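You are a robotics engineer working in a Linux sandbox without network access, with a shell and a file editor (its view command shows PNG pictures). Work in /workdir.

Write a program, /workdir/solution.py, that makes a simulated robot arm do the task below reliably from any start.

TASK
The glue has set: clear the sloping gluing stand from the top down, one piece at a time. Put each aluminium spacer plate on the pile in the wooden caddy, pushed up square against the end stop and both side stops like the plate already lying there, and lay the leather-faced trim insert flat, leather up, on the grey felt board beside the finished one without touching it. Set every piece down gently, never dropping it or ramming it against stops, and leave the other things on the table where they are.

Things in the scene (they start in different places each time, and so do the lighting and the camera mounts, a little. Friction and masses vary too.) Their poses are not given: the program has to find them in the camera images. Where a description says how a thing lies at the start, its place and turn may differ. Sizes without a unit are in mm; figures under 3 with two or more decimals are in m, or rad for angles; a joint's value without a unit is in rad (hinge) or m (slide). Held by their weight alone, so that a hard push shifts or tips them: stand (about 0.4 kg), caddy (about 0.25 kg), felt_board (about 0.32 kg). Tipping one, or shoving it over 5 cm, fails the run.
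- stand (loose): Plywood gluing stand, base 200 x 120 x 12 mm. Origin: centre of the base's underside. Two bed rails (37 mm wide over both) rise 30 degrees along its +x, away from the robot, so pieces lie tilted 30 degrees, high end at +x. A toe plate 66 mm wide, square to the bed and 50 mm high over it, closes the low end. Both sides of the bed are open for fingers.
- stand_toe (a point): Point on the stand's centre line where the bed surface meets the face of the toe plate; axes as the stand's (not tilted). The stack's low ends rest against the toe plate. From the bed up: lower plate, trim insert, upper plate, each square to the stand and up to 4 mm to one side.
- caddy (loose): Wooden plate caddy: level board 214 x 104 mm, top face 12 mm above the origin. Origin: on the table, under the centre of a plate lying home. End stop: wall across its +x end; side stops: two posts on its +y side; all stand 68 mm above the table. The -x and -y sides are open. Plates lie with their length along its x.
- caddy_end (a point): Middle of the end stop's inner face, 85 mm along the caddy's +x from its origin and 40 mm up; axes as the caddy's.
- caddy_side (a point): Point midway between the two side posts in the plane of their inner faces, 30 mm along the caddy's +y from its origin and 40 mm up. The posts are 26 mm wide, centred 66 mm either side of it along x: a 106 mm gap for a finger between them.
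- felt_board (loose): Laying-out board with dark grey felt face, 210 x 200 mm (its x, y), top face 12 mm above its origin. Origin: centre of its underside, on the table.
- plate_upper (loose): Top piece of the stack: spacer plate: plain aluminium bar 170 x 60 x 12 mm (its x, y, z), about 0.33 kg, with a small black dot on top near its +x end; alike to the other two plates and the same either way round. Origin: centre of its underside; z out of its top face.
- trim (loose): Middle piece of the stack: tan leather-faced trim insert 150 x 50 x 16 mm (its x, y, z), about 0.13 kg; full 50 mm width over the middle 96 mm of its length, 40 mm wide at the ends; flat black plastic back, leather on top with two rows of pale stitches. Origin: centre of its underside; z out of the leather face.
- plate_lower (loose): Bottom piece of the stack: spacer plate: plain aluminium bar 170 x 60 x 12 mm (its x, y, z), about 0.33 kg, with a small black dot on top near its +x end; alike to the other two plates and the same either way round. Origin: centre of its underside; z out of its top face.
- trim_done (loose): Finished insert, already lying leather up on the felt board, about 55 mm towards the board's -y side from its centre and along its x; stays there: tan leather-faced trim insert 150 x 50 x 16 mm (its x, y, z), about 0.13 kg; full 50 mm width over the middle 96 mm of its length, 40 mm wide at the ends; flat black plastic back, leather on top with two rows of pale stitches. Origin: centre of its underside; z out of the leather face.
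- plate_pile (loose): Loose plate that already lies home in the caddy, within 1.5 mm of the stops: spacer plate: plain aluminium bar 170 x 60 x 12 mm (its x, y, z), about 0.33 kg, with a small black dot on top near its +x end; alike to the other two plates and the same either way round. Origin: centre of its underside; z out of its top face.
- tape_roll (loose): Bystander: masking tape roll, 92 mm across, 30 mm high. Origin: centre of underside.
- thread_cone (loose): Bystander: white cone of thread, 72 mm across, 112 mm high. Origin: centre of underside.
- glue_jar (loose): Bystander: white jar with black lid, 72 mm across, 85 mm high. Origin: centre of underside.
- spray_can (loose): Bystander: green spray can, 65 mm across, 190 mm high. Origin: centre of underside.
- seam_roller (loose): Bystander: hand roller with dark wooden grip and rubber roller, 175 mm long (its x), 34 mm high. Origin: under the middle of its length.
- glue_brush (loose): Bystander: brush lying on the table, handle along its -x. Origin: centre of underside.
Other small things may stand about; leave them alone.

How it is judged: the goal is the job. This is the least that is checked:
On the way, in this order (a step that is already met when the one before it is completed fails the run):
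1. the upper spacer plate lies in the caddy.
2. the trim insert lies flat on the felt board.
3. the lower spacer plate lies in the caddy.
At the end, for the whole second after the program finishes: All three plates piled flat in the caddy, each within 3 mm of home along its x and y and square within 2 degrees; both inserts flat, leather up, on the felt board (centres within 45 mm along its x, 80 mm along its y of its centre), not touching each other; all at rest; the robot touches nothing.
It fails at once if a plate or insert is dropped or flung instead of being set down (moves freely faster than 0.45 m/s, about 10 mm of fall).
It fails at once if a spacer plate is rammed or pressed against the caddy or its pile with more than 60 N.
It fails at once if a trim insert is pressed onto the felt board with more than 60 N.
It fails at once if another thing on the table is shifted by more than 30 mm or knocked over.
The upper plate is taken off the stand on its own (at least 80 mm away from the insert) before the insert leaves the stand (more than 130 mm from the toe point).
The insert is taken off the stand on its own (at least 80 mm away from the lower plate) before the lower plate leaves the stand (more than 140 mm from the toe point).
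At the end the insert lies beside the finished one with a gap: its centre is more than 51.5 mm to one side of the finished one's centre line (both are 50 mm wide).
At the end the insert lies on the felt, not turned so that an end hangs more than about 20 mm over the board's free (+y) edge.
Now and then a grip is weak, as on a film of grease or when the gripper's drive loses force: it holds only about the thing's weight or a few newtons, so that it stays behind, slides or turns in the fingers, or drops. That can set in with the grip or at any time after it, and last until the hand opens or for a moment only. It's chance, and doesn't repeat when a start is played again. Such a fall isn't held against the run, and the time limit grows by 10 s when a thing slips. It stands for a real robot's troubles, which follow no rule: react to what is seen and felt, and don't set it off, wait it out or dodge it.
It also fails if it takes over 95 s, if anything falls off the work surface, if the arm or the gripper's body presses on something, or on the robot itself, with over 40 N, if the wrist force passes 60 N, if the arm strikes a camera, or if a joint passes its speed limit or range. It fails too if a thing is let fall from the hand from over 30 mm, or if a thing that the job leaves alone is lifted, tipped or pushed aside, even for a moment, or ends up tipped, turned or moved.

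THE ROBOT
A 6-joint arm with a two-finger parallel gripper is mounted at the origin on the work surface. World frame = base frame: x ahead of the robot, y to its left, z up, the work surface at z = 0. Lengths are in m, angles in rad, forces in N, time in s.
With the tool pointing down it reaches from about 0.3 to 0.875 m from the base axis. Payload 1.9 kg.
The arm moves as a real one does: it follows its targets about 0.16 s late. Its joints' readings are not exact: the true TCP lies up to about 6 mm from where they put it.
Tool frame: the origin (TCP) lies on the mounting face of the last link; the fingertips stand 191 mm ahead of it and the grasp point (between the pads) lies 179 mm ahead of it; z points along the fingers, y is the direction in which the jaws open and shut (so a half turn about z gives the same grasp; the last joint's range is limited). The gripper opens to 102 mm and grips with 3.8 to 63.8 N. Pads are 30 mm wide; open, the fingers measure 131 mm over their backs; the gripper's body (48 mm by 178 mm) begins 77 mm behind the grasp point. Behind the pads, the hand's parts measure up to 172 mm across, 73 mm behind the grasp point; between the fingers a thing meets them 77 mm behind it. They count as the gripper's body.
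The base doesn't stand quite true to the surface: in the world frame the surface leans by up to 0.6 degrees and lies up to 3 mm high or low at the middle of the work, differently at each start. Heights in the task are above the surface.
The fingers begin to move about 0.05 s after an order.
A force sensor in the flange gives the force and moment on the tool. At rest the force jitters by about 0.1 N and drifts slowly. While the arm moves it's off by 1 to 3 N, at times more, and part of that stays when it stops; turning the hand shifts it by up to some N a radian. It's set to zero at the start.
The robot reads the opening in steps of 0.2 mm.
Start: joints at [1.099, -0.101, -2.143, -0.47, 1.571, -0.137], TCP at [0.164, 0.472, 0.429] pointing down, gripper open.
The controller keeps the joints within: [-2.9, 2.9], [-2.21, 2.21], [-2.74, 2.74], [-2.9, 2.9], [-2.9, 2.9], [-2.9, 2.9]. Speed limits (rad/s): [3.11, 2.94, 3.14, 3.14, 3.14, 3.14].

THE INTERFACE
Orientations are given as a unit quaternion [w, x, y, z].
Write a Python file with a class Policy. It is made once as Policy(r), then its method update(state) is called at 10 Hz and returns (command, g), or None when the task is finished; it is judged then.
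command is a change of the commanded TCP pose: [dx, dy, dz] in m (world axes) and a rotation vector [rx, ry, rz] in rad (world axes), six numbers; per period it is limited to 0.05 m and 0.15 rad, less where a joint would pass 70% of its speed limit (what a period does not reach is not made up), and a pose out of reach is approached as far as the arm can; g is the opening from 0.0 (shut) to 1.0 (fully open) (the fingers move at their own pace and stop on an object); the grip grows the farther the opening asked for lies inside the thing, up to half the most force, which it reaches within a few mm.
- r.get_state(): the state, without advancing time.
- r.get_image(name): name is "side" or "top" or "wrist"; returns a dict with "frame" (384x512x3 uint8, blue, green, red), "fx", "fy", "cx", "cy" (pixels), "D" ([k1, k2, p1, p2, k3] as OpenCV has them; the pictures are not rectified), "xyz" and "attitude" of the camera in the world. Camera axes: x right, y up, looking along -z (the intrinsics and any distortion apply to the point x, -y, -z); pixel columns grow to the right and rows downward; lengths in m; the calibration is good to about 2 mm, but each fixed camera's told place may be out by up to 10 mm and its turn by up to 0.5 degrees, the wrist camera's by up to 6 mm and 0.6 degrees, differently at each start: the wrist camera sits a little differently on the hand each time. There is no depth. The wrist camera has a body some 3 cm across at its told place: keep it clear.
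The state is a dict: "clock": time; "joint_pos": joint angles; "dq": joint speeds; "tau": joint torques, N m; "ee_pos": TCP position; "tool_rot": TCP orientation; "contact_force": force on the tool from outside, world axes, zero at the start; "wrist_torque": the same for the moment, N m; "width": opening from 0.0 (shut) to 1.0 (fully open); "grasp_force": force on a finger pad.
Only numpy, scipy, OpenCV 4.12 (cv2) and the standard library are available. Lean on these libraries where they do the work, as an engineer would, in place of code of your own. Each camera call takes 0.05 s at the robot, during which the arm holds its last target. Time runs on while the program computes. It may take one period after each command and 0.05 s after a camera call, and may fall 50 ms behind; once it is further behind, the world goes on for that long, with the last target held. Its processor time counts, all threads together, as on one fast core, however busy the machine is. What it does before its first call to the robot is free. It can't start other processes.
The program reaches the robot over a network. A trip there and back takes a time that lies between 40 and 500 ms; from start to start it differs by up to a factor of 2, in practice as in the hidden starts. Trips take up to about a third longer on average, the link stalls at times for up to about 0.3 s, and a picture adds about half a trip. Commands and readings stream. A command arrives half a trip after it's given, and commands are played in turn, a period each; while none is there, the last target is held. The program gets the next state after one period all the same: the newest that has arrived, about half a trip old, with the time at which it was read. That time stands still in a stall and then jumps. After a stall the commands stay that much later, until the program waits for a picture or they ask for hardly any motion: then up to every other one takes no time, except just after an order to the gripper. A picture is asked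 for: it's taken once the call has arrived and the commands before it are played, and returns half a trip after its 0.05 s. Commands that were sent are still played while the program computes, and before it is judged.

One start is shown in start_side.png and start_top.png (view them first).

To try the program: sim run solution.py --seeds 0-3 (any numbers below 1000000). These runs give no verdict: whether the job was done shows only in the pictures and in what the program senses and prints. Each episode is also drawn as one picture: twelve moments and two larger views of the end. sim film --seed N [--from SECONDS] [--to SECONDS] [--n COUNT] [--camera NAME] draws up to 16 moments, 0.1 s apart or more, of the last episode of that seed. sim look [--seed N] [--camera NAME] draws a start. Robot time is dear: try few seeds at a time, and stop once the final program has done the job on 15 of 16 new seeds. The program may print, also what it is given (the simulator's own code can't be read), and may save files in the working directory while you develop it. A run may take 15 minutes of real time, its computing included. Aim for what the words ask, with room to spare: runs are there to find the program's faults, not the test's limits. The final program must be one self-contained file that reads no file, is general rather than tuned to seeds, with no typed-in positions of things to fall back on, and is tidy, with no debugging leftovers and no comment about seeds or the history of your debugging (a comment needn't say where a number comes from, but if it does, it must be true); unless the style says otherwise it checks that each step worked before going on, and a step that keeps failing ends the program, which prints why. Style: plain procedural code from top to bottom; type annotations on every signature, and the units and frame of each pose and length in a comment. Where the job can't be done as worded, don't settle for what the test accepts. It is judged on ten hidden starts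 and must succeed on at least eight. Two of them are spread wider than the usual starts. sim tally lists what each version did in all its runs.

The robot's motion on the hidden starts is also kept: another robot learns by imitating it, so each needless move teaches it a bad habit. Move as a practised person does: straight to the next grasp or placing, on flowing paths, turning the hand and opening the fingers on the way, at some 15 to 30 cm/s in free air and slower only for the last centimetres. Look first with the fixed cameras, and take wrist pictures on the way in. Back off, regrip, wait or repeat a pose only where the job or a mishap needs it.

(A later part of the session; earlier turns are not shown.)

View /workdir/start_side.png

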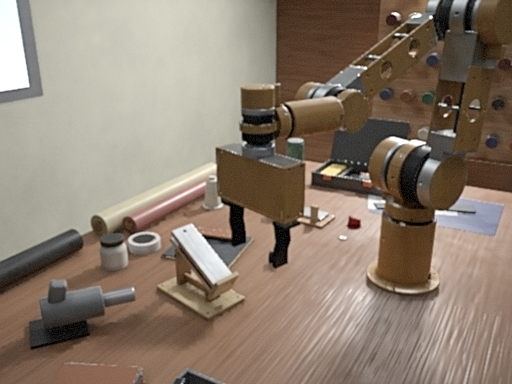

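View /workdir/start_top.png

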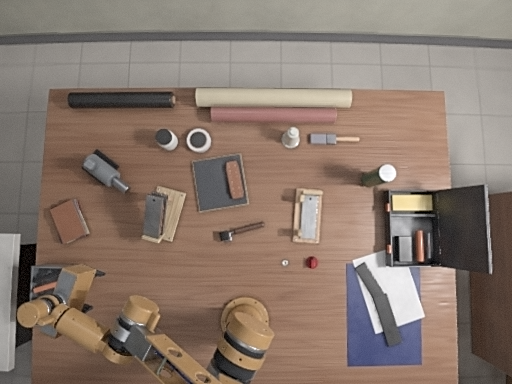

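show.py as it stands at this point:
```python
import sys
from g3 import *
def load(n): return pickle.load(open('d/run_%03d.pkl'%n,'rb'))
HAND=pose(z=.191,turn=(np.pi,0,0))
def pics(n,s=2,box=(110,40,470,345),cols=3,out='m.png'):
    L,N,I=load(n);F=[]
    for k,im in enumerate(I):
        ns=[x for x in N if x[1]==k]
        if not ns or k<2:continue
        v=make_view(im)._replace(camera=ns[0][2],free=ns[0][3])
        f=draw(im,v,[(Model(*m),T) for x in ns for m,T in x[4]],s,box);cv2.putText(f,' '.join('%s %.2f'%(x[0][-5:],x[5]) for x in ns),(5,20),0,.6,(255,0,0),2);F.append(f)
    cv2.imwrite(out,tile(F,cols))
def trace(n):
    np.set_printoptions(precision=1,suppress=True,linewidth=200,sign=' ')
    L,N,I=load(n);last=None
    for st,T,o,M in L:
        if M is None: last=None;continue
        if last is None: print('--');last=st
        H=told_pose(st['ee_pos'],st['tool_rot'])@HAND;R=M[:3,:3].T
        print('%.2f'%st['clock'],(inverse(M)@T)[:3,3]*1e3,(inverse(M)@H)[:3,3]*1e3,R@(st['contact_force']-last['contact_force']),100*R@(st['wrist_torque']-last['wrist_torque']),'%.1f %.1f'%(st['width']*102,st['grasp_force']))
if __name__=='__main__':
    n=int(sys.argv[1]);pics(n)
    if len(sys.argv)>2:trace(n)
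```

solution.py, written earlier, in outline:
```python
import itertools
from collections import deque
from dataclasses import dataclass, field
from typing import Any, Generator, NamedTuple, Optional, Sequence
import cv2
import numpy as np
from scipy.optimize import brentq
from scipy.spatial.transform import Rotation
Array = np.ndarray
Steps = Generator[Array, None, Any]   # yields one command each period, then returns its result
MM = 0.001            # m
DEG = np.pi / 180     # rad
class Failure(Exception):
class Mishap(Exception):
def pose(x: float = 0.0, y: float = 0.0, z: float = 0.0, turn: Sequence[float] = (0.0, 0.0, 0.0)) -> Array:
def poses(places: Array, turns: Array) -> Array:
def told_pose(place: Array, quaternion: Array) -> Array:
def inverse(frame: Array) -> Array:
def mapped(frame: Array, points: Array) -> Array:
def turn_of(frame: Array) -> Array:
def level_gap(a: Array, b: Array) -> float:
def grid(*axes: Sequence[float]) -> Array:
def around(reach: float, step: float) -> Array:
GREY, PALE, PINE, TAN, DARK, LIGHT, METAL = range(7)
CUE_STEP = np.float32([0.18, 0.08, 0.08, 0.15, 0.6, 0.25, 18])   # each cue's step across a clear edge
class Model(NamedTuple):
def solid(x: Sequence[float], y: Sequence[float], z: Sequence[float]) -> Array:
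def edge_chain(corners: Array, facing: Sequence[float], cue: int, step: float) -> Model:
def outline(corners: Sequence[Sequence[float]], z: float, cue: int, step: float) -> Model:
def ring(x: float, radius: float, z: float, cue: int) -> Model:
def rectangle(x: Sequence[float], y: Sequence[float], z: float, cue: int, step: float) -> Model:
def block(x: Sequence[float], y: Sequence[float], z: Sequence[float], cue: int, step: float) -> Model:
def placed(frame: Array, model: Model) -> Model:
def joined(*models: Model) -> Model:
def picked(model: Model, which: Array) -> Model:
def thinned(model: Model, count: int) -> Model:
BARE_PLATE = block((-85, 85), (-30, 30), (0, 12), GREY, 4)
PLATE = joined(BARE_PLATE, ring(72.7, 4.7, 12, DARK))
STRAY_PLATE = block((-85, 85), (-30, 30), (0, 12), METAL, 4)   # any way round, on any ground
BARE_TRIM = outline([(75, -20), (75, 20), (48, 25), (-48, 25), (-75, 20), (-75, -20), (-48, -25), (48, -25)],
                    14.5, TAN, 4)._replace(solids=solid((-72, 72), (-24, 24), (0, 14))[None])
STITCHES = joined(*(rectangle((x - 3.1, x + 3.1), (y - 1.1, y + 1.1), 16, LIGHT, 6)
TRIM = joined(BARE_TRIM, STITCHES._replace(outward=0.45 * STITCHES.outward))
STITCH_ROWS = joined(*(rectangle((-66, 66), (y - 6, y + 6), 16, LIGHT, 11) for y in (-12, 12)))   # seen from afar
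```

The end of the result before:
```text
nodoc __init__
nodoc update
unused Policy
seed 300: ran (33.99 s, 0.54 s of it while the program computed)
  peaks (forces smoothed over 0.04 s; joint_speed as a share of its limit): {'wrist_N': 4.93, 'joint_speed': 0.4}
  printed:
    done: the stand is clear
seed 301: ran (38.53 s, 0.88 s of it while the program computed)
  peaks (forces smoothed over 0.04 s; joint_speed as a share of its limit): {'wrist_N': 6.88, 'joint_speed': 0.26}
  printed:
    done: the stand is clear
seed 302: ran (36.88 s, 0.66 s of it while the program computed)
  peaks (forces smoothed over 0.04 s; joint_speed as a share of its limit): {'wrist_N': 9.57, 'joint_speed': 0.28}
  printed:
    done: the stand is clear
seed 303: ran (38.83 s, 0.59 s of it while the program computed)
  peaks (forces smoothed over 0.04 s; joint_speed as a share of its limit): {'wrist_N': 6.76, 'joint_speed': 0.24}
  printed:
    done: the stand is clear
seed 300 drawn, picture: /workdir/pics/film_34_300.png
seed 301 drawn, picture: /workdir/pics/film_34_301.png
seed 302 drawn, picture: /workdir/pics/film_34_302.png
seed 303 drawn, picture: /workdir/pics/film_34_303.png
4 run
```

```bash
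cd /workdir; cat > ends.py <<'E'
import sys,glob,cv2,numpy as np
F=[]
for s in range(int(sys.argv[1]),int(sys.argv[2])+1):
    f=max(glob.glob('pics/film_*_%d.png'%s),key=lambda p:int(p.split('_')[1]));im=cv2.imread(f)[675:]
    a=im[20:380,150:450];b=cv2.resize(im[130:330,700:1060],None,fx=1.8,fy=1.8,interpolation=cv2.INTER_CUBIC)
    x=np.hstack([a,b]);cv2.putText(x,str(s),(5,25),0,.8,(255,0,0),2);F.append(x)
cv2.imwrite('m.png',np.vstack([np.hstack(F[i:i+2]) for i in range(0,len(F),2)]))
E
python ends.py 300 303
```

View /workdir/m.png

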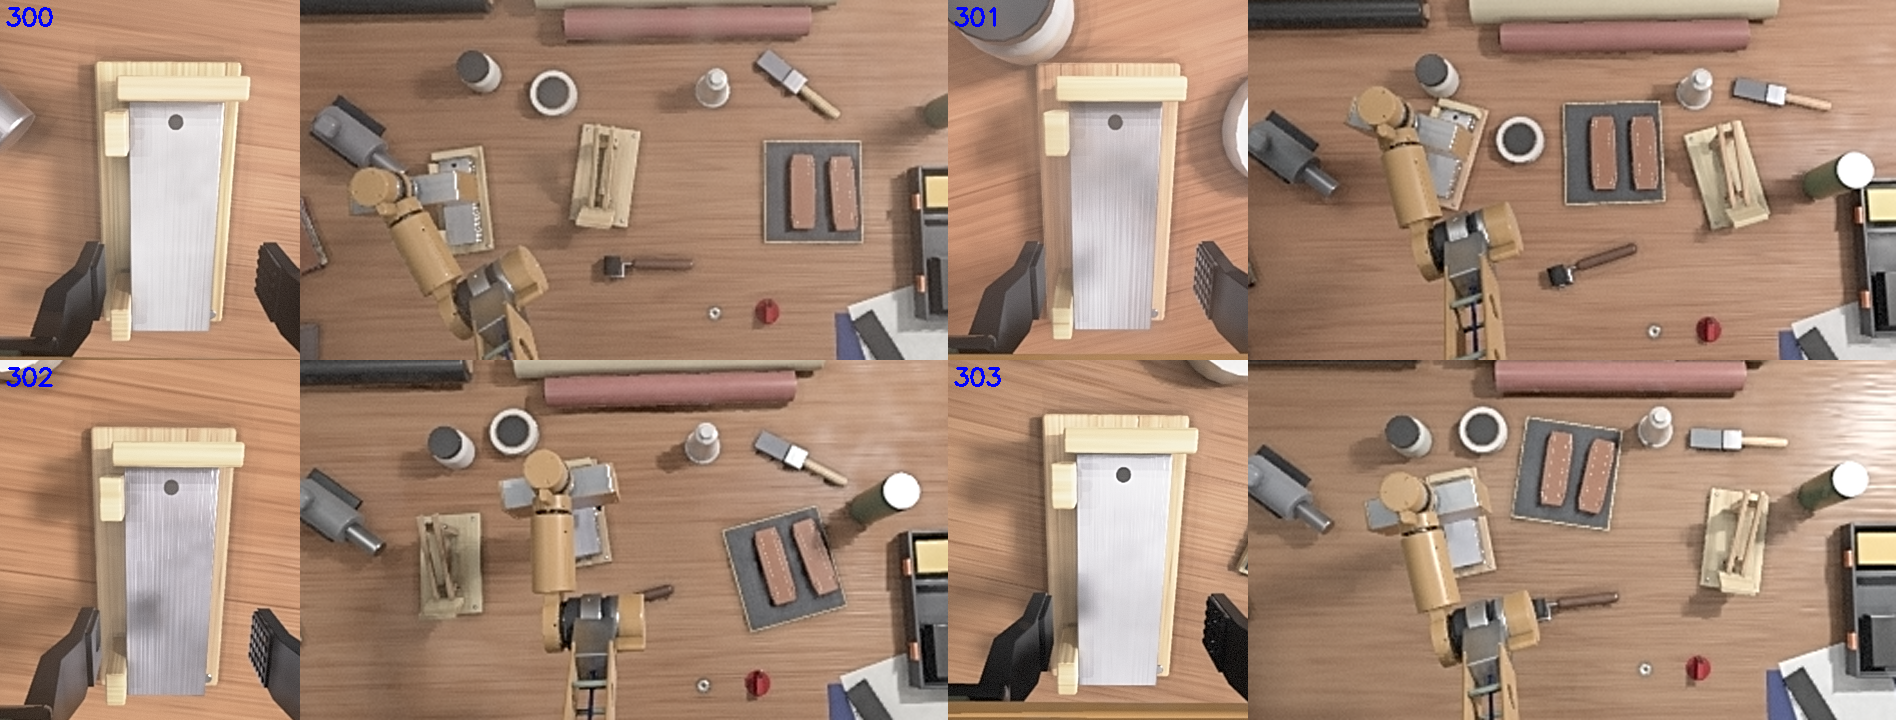

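```bash
cd /workdir; sim run solution.py --seeds 304-309 | grep -v drawn; python ends.py 304 309
```

View /workdir/m.png

```text
seed 304: ran (38.38 s, 0.62 s of it while the program computed)
  peaks (forces smoothed over 0.04 s; joint_speed as a share of its limit): {'wrist_N': 8.61, 'joint_speed': 0.22}
  printed:
    done: the stand is clear
seed 305: ran (39.28 s, 0.57 s of it while the program computed)
  peaks (forces smoothed over 0.04 s; joint_speed as a share of its limit): {'wrist_N': 19.25, 'joint_speed': 0.29}
  printed:
    done: the stand is clear
seed 306: ran (35.49 s, 0.56 s of it while the program computed)
  peaks (forces smoothed over 0.04 s; joint_speed as a share of its limit): {'wrist_N': 9.72, 'joint_speed': 0.37}
  printed:
    done: the stand is clear
seed 307: ran (38.63 s, 0.57 s of it while the program computed)
  peaks (forces smoothed over 0.04 s; joint_speed as a share of its limit): {'wrist_N': 5.75, 'joint_speed': 0.29}
  printed:
    done: the stand is clear
seed 308: ran (34.12 s, 0.74 s of it while the program computed)
  peaks (forces smoothed over 0.04 s; joint_speed as a share of its limit): {'wrist_N': 12.03, 'joint_speed': 0.35}
  printed:
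    done: the stand is clear
seed 309: ran (37.06 s, 0.43 s of it while the program computed)
  peaks (forces smoothed over 0.04 s; joint_speed as a share of its limit): {'wrist_N': 13.76, 'joint_speed': 0.32}
  printed:
    done: the stand is clear
6 run
```

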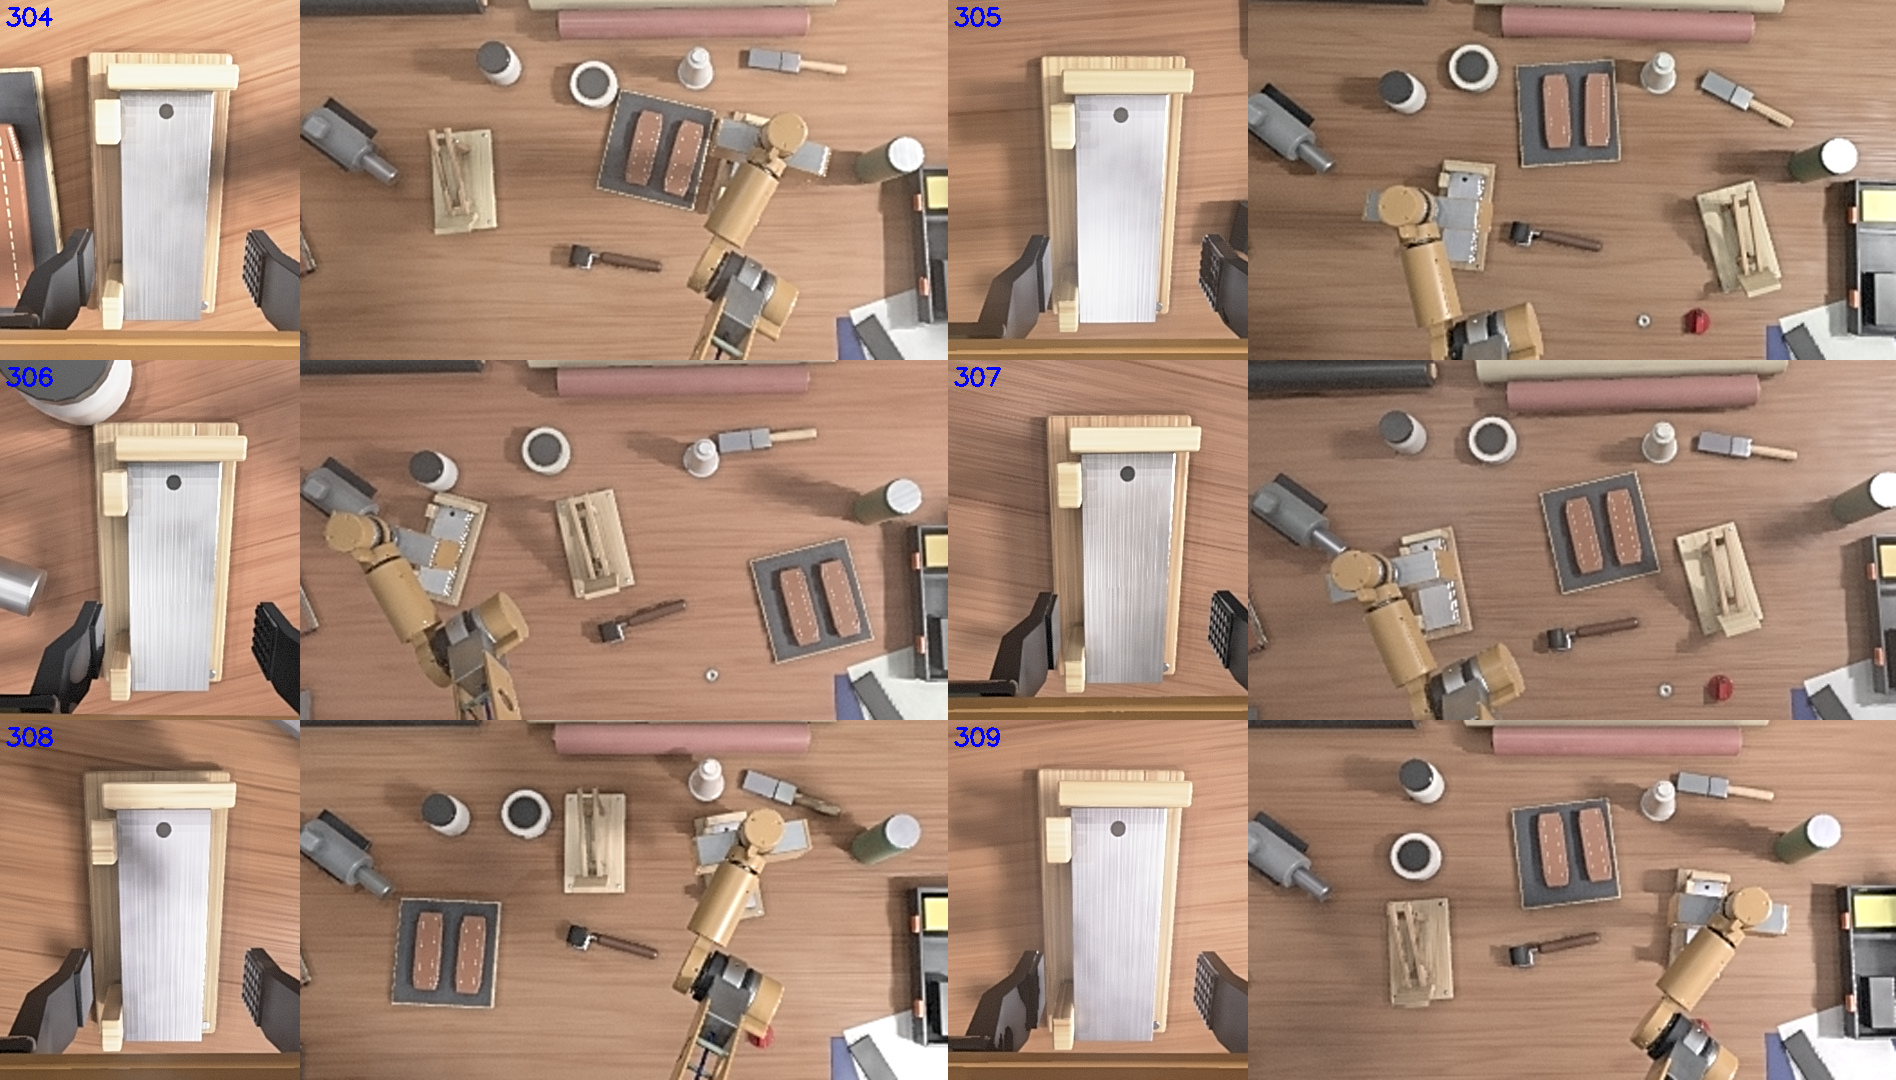

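```bash
cd /workdir; sim run solution.py --seeds 310-315 | grep -v drawn; python ends.py 310 315; sim tally | tail -5
```

View /workdir/m.png

```text
seed 310: ran (33.89 s, 0.5 s of it while the program computed)
  peaks (forces smoothed over 0.04 s; joint_speed as a share of its limit): {'wrist_N': 10.64, 'joint_speed': 0.44}
  printed:
    done: the stand is clear
seed 311: ran (40.42 s, 0.95 s of it while the program computed)
  peaks (forces smoothed over 0.04 s; joint_speed as a share of its limit): {'wrist_N': 6.8, 'joint_speed': 0.32}
  printed:
    trim insert: it slipped out of the fingers
    done: the stand is clear
seed 312: ran (37.87 s, 0.62 s of it while the program computed)
  peaks (forces smoothed over 0.04 s; joint_speed as a share of its limit): {'wrist_N': 10.69, 'joint_speed': 0.3}
  printed:
    done: the stand is clear
seed 313: ran (37.87 s, 0.61 s of it while the program computed)
  peaks (forces smoothed over 0.04 s; joint_speed as a share of its limit): {'wrist_N': 6.87, 'joint_speed': 0.31}
  printed:
    done: the stand is clear
seed 314: ran (37.63 s, 0.57 s of it while the program computed)
  peaks (forces smoothed over 0.04 s; joint_speed as a share of its limit): {'wrist_N': 7.49, 'joint_speed': 0.35}
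  printed:
    done: the stand is clear
seed 315: ran (34.58 s, 0.53 s of it while the program computed)
  peaks (forces smoothed over 0.04 s; joint_speed as a share of its limit): {'wrist_N': 13.88, 'joint_speed': 0.34}
  printed:
    done: the stand is clear
6 run
version 10, dev.py: 6 runs, on seeds 200-205; peak wrist force 59 N, highest fall 5 mm, largest shift of a thing to be left alone 1 mm
version 11, dev.py: 4 runs, on seeds 8,203-205; peak wrist force 10 N, highest fall 0 mm, largest shift of a thing to be left alone 0 mm
version 12, dev_drop.py: 1 runs, on seeds 210; peak wrist force 7 N, highest fall 85 mm, largest shift of a thing to be left alone 0 mm
version 13, dev_drop.py: 1 runs, on seeds 211; peak wrist force 8 N, highest fall 33 mm, largest shift of a thing to be left alone 1 mm
version 14, solution.py as it stands: 16 runs, on seeds 300-315; peak wrist force 19 N, highest fall 0 mm, largest shift of a thing to be left alone 3 mm
```

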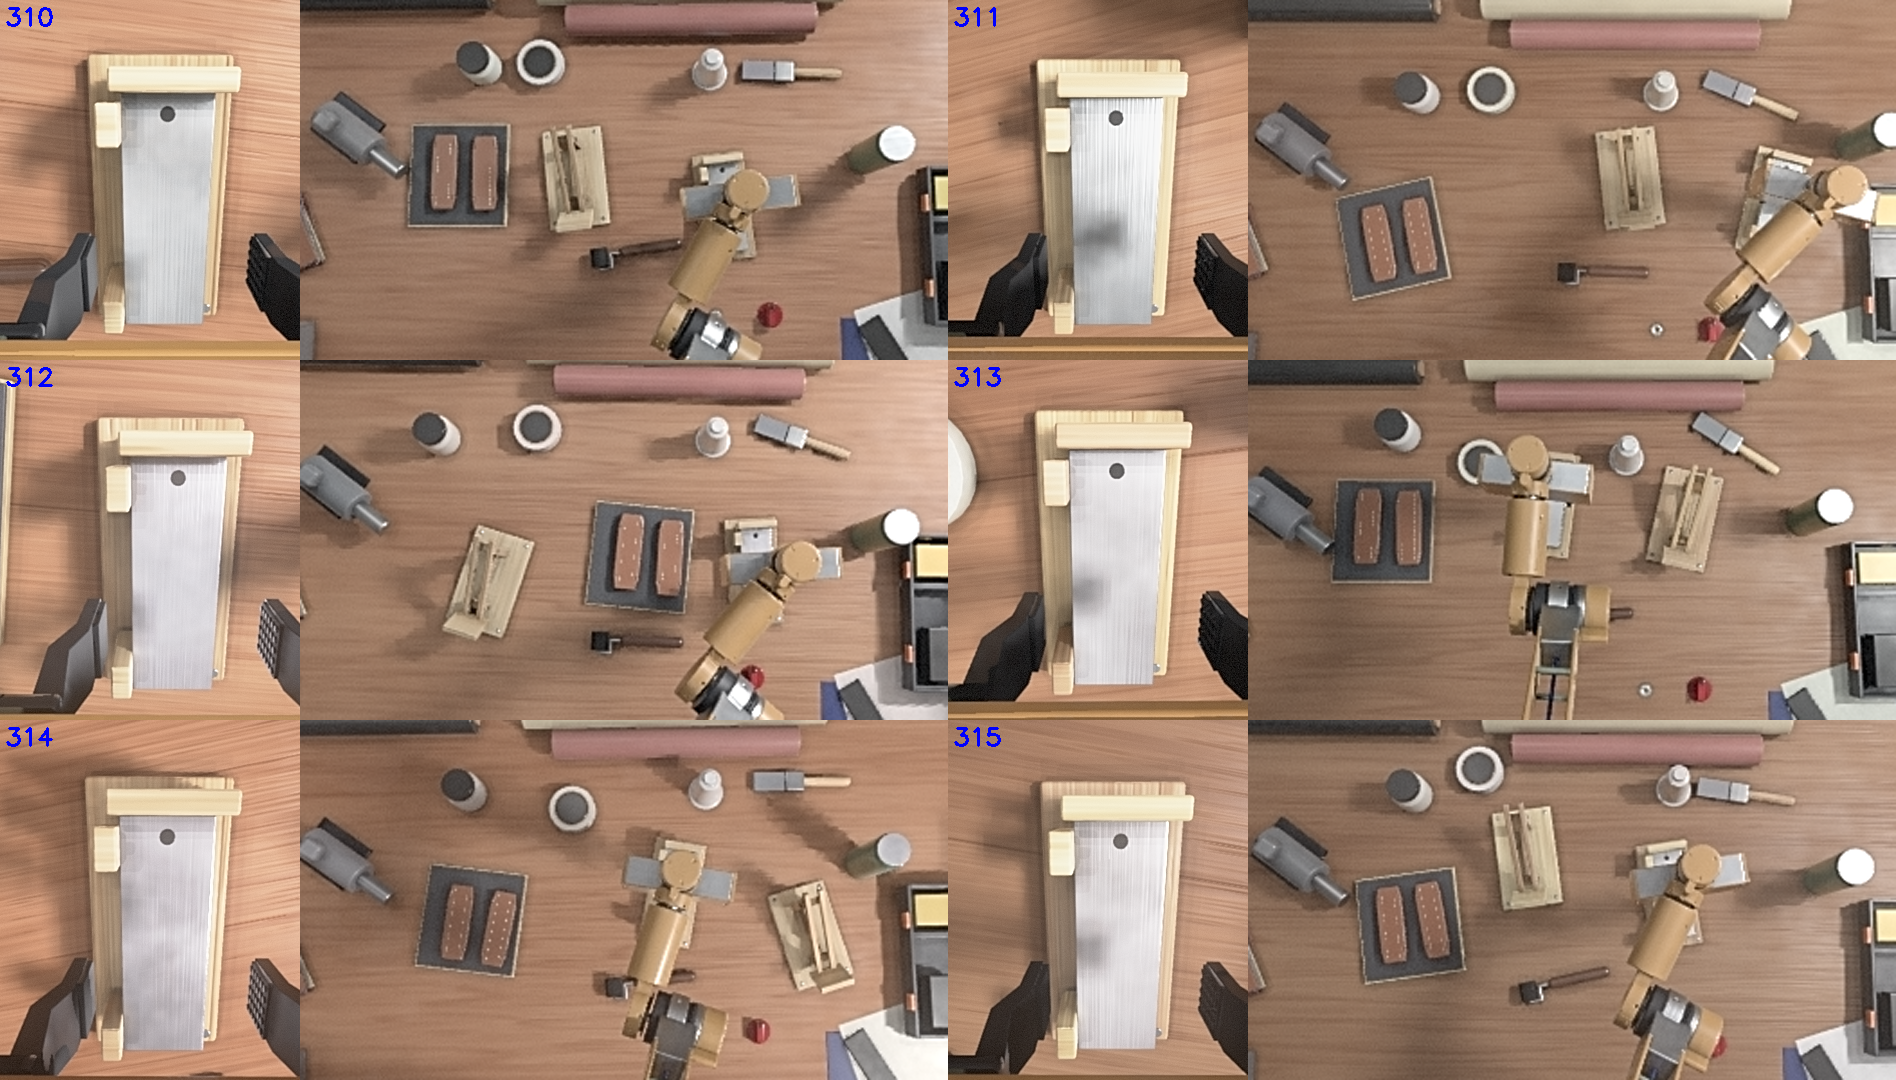

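```bash
cd /workdir; sim film --help | head -20; sim film --seed 305 --n 2 --camera top; python -c "
import cv2,glob,os
f=max(glob.glob('pics/*'),key=os.path.getmtime);print(f,cv2.imread(f).shape)"
```

```text
usage: sim film [-h] [--seed SEED] [--from START] [--to STOP] [--n N]
                [--camera CAMERA]

options:
  -h, --help       show this help message and exit
  --seed SEED
  --from START
  --to STOP
  --n N
  --camera CAMERA
picture: /workdir/pics/part_3_305.png
pics/part_3_305.png (450, 1200, 3)
```

```bash
cd /workdir; for s in $(seq 300 315); do sim film --seed $s --n 2 --camera top >/dev/null; done; cat > df.py <<'E'
import cv2,glob,os,numpy as np
F=[]
for s in range(300,316):
    f=max(glob.glob('pics/part_*_%d.png'%s),key=os.path.getmtime);im=cv2.imread(f);a,b=im[:,:600],im[:,600:]
    g=lambda x:cv2.GaussianBlur(cv2.cvtColor(x,6).astype(np.float32),(0,0),.7)
    d=(128+2.5*(g(b)-g(a))).clip(0,255).astype(np.uint8)[130:330,90:470];d=cv2.resize(d,None,fx=1.7,fy=1.7,interpolation=cv2.INTER_CUBIC);cv2.putText(d,str(s),(5,25),0,.8,255,2);F.append(d)
F+=[0*F[0]]*2
cv2.imwrite('m.png',np.vstack([np.hstack(F[i:i+3]) for i in range(0,18,3)]))
E
python df.py
```

View /workdir/m.png

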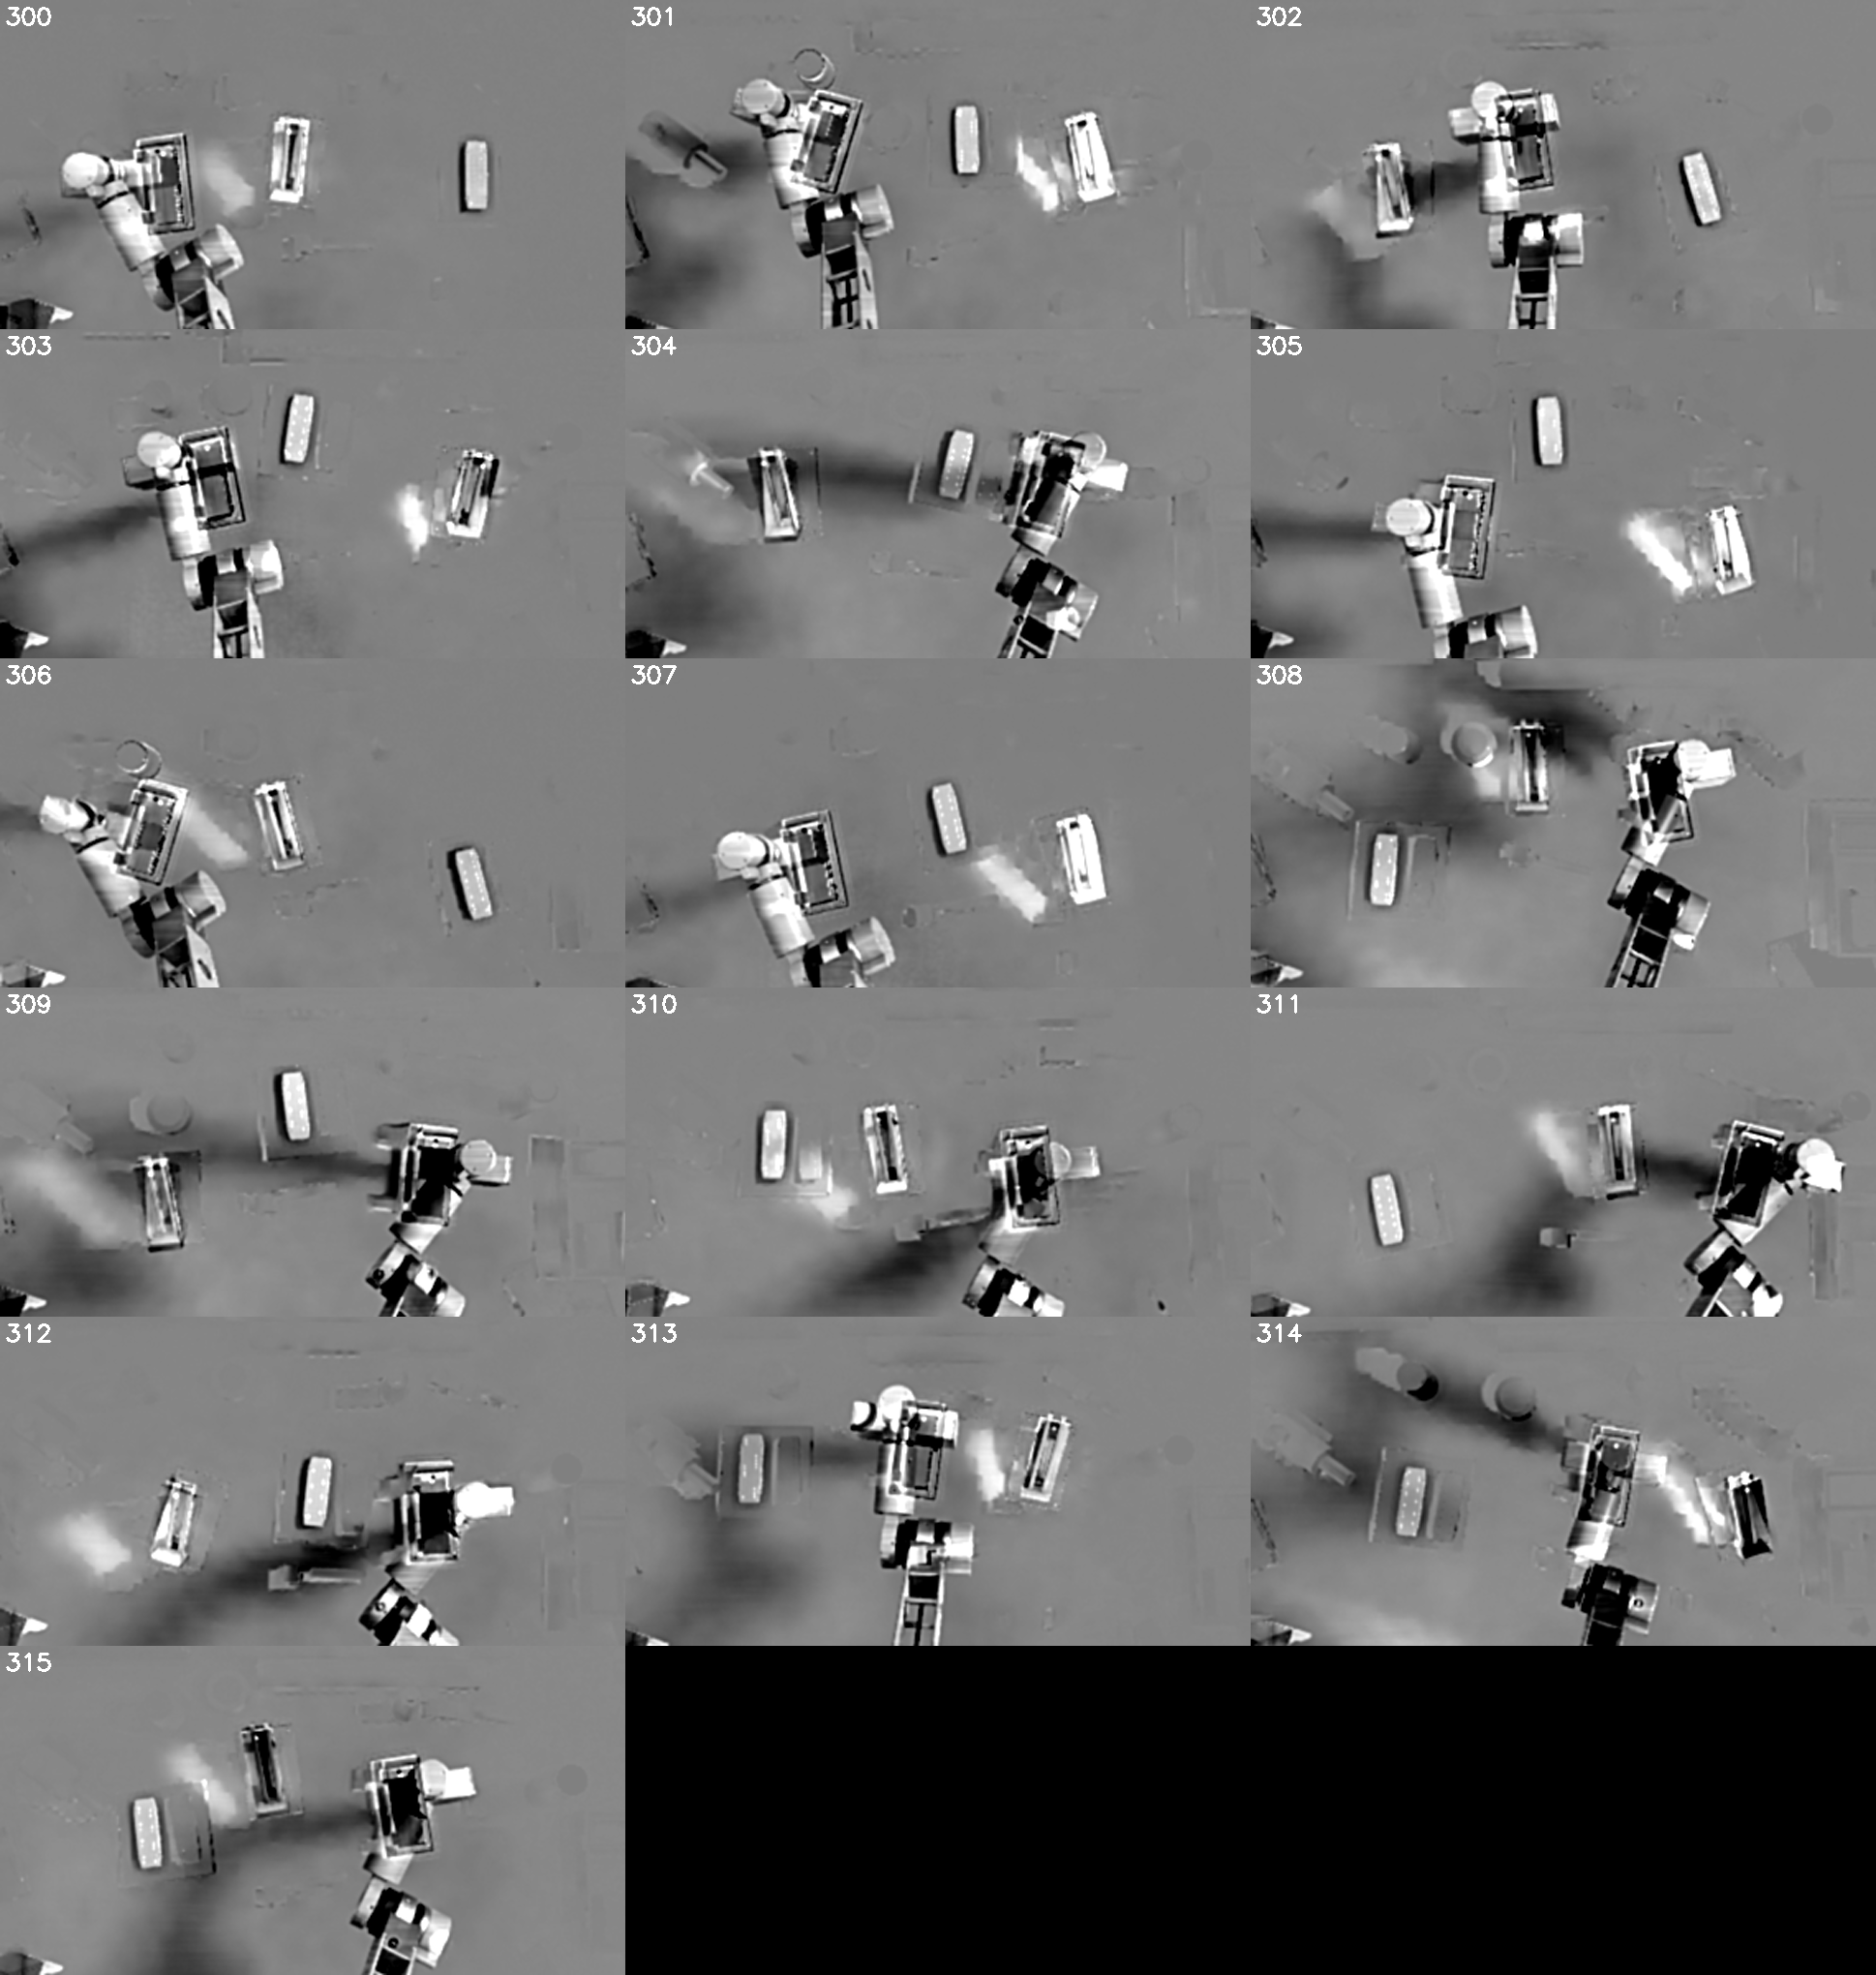

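```bash
cd /workdir; cat > fe.py <<'E'
import pickle,numpy as np
from solution import *
np.set_printoptions(precision=1,suppress=True,linewidth=200,sign=' ')
for n in (14,15,16,17,18,22,23,24,25,26,27):
    L,N,I=pickle.load(open('d/run_%03d.pkl'%n,'rb'))
    segs=[];cur=None
    for l in L:
        if l[3] is None:cur=None;continue
        if cur is None:cur=[];segs.append(cur)
        cur.append(l)
    ac=[(k,x) for k,x in enumerate(N) if x[0]=='check_placing']
    for seg,(k,x) in zip(segs,ac):
        if seg[0][2]<.04:continue
        M=seg[0][3];R=M[:3,:3].T;f0=seg[0][0]['contact_force']
        cmd=np.array([(inverse(M)@l[1])[:3,3]*1e3 for l in seg]);me=np.array([(inverse(M)@hand_pose(l[0]))[:3,3]*1e3 for l in seg]);F=np.array([R@(l[0]['contact_force']-f0) for l in seg])
        on=[me[np.argmax(-F[:,a]>.7),a] if (-F[:,a]>.7).any() else np.nan for a in(0,1)]
        homes=[y for y in N[:k] if y[0]=='measure_home'];a,b=homes[-2][4][0][1],homes[-1][4][0][1]
        print(n,'onset meas',np.array(on),'end meas',me[-3,:2],'cmd',cmd[-1,:2],'Fmax',(-F[:,:2]).max(0),'caddy',(inverse(a)@b)[:2,3]*1e3,'plate',(inverse(b)@x[4][0][1])[:2,3]*1e3,len(seg))
E
python fe.py; python show.py 24 t | head -34
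```

```text
14 onset meas [ 0.  -0.3] end meas [ 3.5  0.9] cmd [ 3.1  1.3] Fmax [ 4.1  1.9] caddy [ 3.9  0.1] plate [ 0.2 -0.4] 26
14 onset meas [ 1.3 -0.8] end meas [ 3.1  0.5] cmd [ 2.7  0.6] Fmax [ 3.8  2.6] caddy [ 2.9  0.7] plate [ 0.2 -0.5] 28
15 onset meas [-0.3  1.5] end meas [ 1.5  3.1] cmd [ 0.9  3. ] Fmax [ 4.4  1.8] caddy [ 2.2  2. ] plate [-0.3  1.1] 31
15 onset meas [-0.7  0. ] end meas [-0.1  1. ] cmd [-0.1  0.9] Fmax [ 2.5  1.1] caddy [ 0.7  0.4] plate [-0.2  0.4] 16
17 onset meas [-0.1 -0.6] end meas [ 1.1  1.5] cmd [ 0.9  1.3] Fmax [ 4.3  2.1] caddy [ 2.1  1.2] plate [-0.3 -0.1] 17
17 onset meas [-2.6 -0.6] end meas [ 1.4  1.5] cmd [ 0.6  1.6] Fmax [ 6.3  2.6] caddy [ 2.2  1.6] plate [-0.4  0.1] 22
18 onset meas [-0.4 -0.2] end meas [ 1.   2.2] cmd [ 0.9  2. ] Fmax [ 2.9  1.9] caddy [ 1.3  1.9] plate [-0.1  0. ] 23
18 onset meas [ 0.3 -0.2] end meas [ 1.3  1.1] cmd [ 1.3  0.9] Fmax [ 4.5  2. ] caddy [ 1.9  0.5] plate [-0.2  0.1] 18
22 onset meas [-0.   0.8] end meas [ 1.2  2.2] cmd [ 0.9  2.3] Fmax [ 2.2  2.1] caddy [ 1.5  2.3] plate [-0.   0.2] 21
22 onset meas [ 0.3  0.2] end meas [ 1.4  1.2] cmd [ 1.3  1.3] Fmax [ 2.7  2.4] caddy [ 1.6  1.1] plate [-0.1  0.2] 19
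23 onset meas [ 1.6  0.1] end meas [ 3.7  1.6] cmd [ 2.7  1.3] Fmax [ 3.3  0.8] caddy [ 3.6  1.9] plate [-0.5  0.4] 27
23 onset meas [ 0.5 -0.2] end meas [ 1.9  1.1] cmd [ 1.3  0.9] Fmax [ 3.   1.5] caddy [ 1.6  1.2] plate [-0.5  0.4] 25
24 onset meas [-0.8 -1.4] end meas [ 0.4  2.4] cmd [-0.1  2.3] Fmax [ 2.9  1.8] caddy [ 1.3  2.4] plate [-0.2  0.1] 23
24 onset meas [-0.4  0.5] end meas [ 0.9  1.6] cmd [ 0.2  1.6] Fmax [ 3.7  2. ] caddy [ 1.9  1.6] plate [-0.4  0.3] 22
25 onset meas [ 0.1  0.9] end meas [ 1.2  1.7] cmd [ 0.6  1.6] Fmax [ 4.7  2. ] caddy [ 1.4  1. ] plate [-0.2  0.3] 21
25 onset meas [-0.1 -0.5] end meas [ 1.2  1.2] cmd [ 0.6  1.3] Fmax [ 4.2  3.1] caddy [ 1.8  1. ] plate [-0.4  0.1] 18
26 onset meas [-2.2 -0.1] end meas [ 0.3  0.9] cmd [-0.1  0.9] Fmax [ 2.2  1.9] caddy [ 1.1  1.4] plate [-0.5  0.2] 22
27 onset meas [-0.   0.9] end meas [ 1.4  1.7] cmd [ 0.9  2. ] Fmax [ 4.4  1.5] caddy [ 1.3  1.6] plate [ 0.1  0. ] 20
27 onset meas [-3.  -0.2] end meas [ 0.9  1.1] cmd [ 0.6  1.3] Fmax [ 4.5  3.4] caddy [ 1.4  1.2] plate [-0.3 -0.1] 20
--
9.96 [-2.  -1.9 -0. ] [-4.2 -3.6  3.3] [ 0.  0.  0.] [ 0.  0.  0.] 59.9 31.9
10.03 [-1.3 -1.3 -0. ] [-3.4 -3.3  2.5] [-0.1 -0.1  0. ] [-0.4 -1.2 -0.6] 59.9 31.9
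10.14 [-0.8 -0.8 -0. ] [-2.8 -3.1  1.5] [-0.1 -0.5  0. ] [ 1.6  0.4 -0.8] 59.9 31.9
10.25 [-0.5 -0.5 -0. ] [-2.4 -2.7  1.1] [-0.1 -0.6  0.3] [ 2.3  2.9 -1.4] 59.9 31.9
10.28 [-0.1 -0.1 -0. ] [-2.2 -2.6  1.1] [-0.3 -0.7  0.3] [ 1.6  0.6 -0.5] 59.9 31.9
10.44 [-0.1  0.2 -0. ] [-0.8 -1.4  1.1] [-1.3 -0.8  0.3] [-1.9 18.4 -4.7] 59.9 31.9
10.53 [-0.1  0.6 -0. ] [-0.5 -1.   1. ] [-1.3 -0.9 -0.3] [-3.6 22.2 -2. ] 59.9 31.9
10.65 [-0.1  0.9 -0. ] [-0.2 -0.6  0.8] [-1.7 -0.9 -0.4] [-3.4 24.4 -0.8] 59.9 31.9
10.74 [-0.1  1.3 -0. ] [ 0.1 -0.3  0.7] [-1.2 -0.8  0.2] [-4.3 25.2  0.3] 59.9 31.9
10.85 [-0.1  1.6 -0. ] [ 0.2  0.1  0.6] [-1.2 -1.  -0.2] [-4.9 25.2 -0.8] 59.9 31.9
10.93 [-0.1  2.  -0. ] [ 0.2  0.4  0.6] [-1.3 -0.8  0.1] [-4.6 25.2 -0.2] 59.9 31.9
11.00 [-0.1  2.3 -0. ] [ 0.3  0.6  0.6] [-1.5 -0.9 -0.1] [-3.  24.4  1. ] 59.9 31.9
11.14 [-0.1  2.3 -2.1] [ 0.4  1.   0.6] [-1.3 -1.3  0. ] [-3.3 24.6  0.7] 59.9 31.9
11.22 [-0.1  2.3 -3.5] [ 0.5  1.3  0.6] [-0.6 -1.6 -0.1] [-22.1   9.1   1.8] 59.9 31.9
11.35 [-0.1  2.3 -4.4] [ 0.6  1.6  0.6] [-0.4 -1.8  0.1] [-25.    5.4  -1.8] 59.9 31.9
11.44 [-0.1  2.3 -4.9] [ 0.6  2.   0.5] [-0.3 -1.5  0.3] [-23.5   3.3  -1.4] 59.9 31.9
11.56 [-0.1  2.3 -5.3] [ 0.6  2.2 -0.7] [-0.1 -1.5  0.2] [-25.4   0.3  -0.7] 59.9 31.9
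11.63 [-0.1  2.3 -5.7] [ 0.4  2.3 -2.2] [ 0.  -1.4  0.6] [-26.1   2.1  -1.7] 59.9 31.9
11.76 [-0.1  2.3 -5.7] [ 0.3  2.4 -3.6] [-0.5 -0.9  2.6] [-20.8  -7.3  -2.7] 59.9 31.9
11.78 [-0.1  2.3 -5.7] [ 0.4  2.4 -3.7] [-0.7 -0.7  3.2] [-18.9 -10.3  -2. ] 59.9 31.9
11.78 [-0.1  2.3 -5.7] [ 0.4  2.4 -3.7] [-0.7 -0.7  3.2] [-18.9 -10.3  -2. ] 59.9 31.9
12.05 [-0.1  2.3 -5.7] [ 0.7  2.4 -4.3] [-1.5 -0.4  7.9] [-14.7 -16.6  -5.6] 59.9 31.9
12.15 [-0.1  2.3 -5.7] [ 0.8  2.4 -4.3] [-2.9  0.   9.7] [-5.1 23.  -1.9] 59.9 31.9
--
22.25 [-0.  -0.   2.6] [-0.5 -0.1  8.1] [ 0.  0.  0.] [ 0.  0.  0.] 49.8 31.9
22.34 [-0.  -0.   1.7] [-0.1  0.1  6.4] [ 0.4 -0.3 -0.2] [ 0.1 -0.4 -0.4] 49.8 31.9
22.46 [-0.  -0.   1.1] [ 0.2  0.1  5.3] [ 0.4 -0.3 -0.2] [-1.2  1.4  0.6] 49.8 31.9
22.56 [-0.  -0.   0.7] [ 0.5  0.2  4.9] [ 0.3 -0.5  0. ] [-1.  -0.2 -0.7] 49.8 31.9
22.63 [-0.  -0.   0.4] [ 0.6  0.2  4.2] [ 0.2 -0.4 -0.1] [ 0.5  1.1  0.3] 49.8 31.9
22.76 [-0. -0.  0.] [ 0.3  0.2  2.5] [-0.  -0.4  0.1] [-2.1  1.   0.3] 49.8 31.9
22.84 [ 0.   0.  -0.3] [ 0.3  0.1  1.8] [ 0.1 -0.5 -0.2] [-1.3 -0.1  1.3] 49.8 31.9
22.93 [ 0.   0.  -0.7] [ 0.3  0.2  1.5] [-0.  -0.3 -0. ] [ 0.4 -0.7  0.3] 49.8 31.9
23.05 [ 0.  0. -1.] [ 0.4  0.2  1.1] [ 0.2 -0.3 -0.4] [-2.2  1.  -1. ] 49.8 31.9
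```

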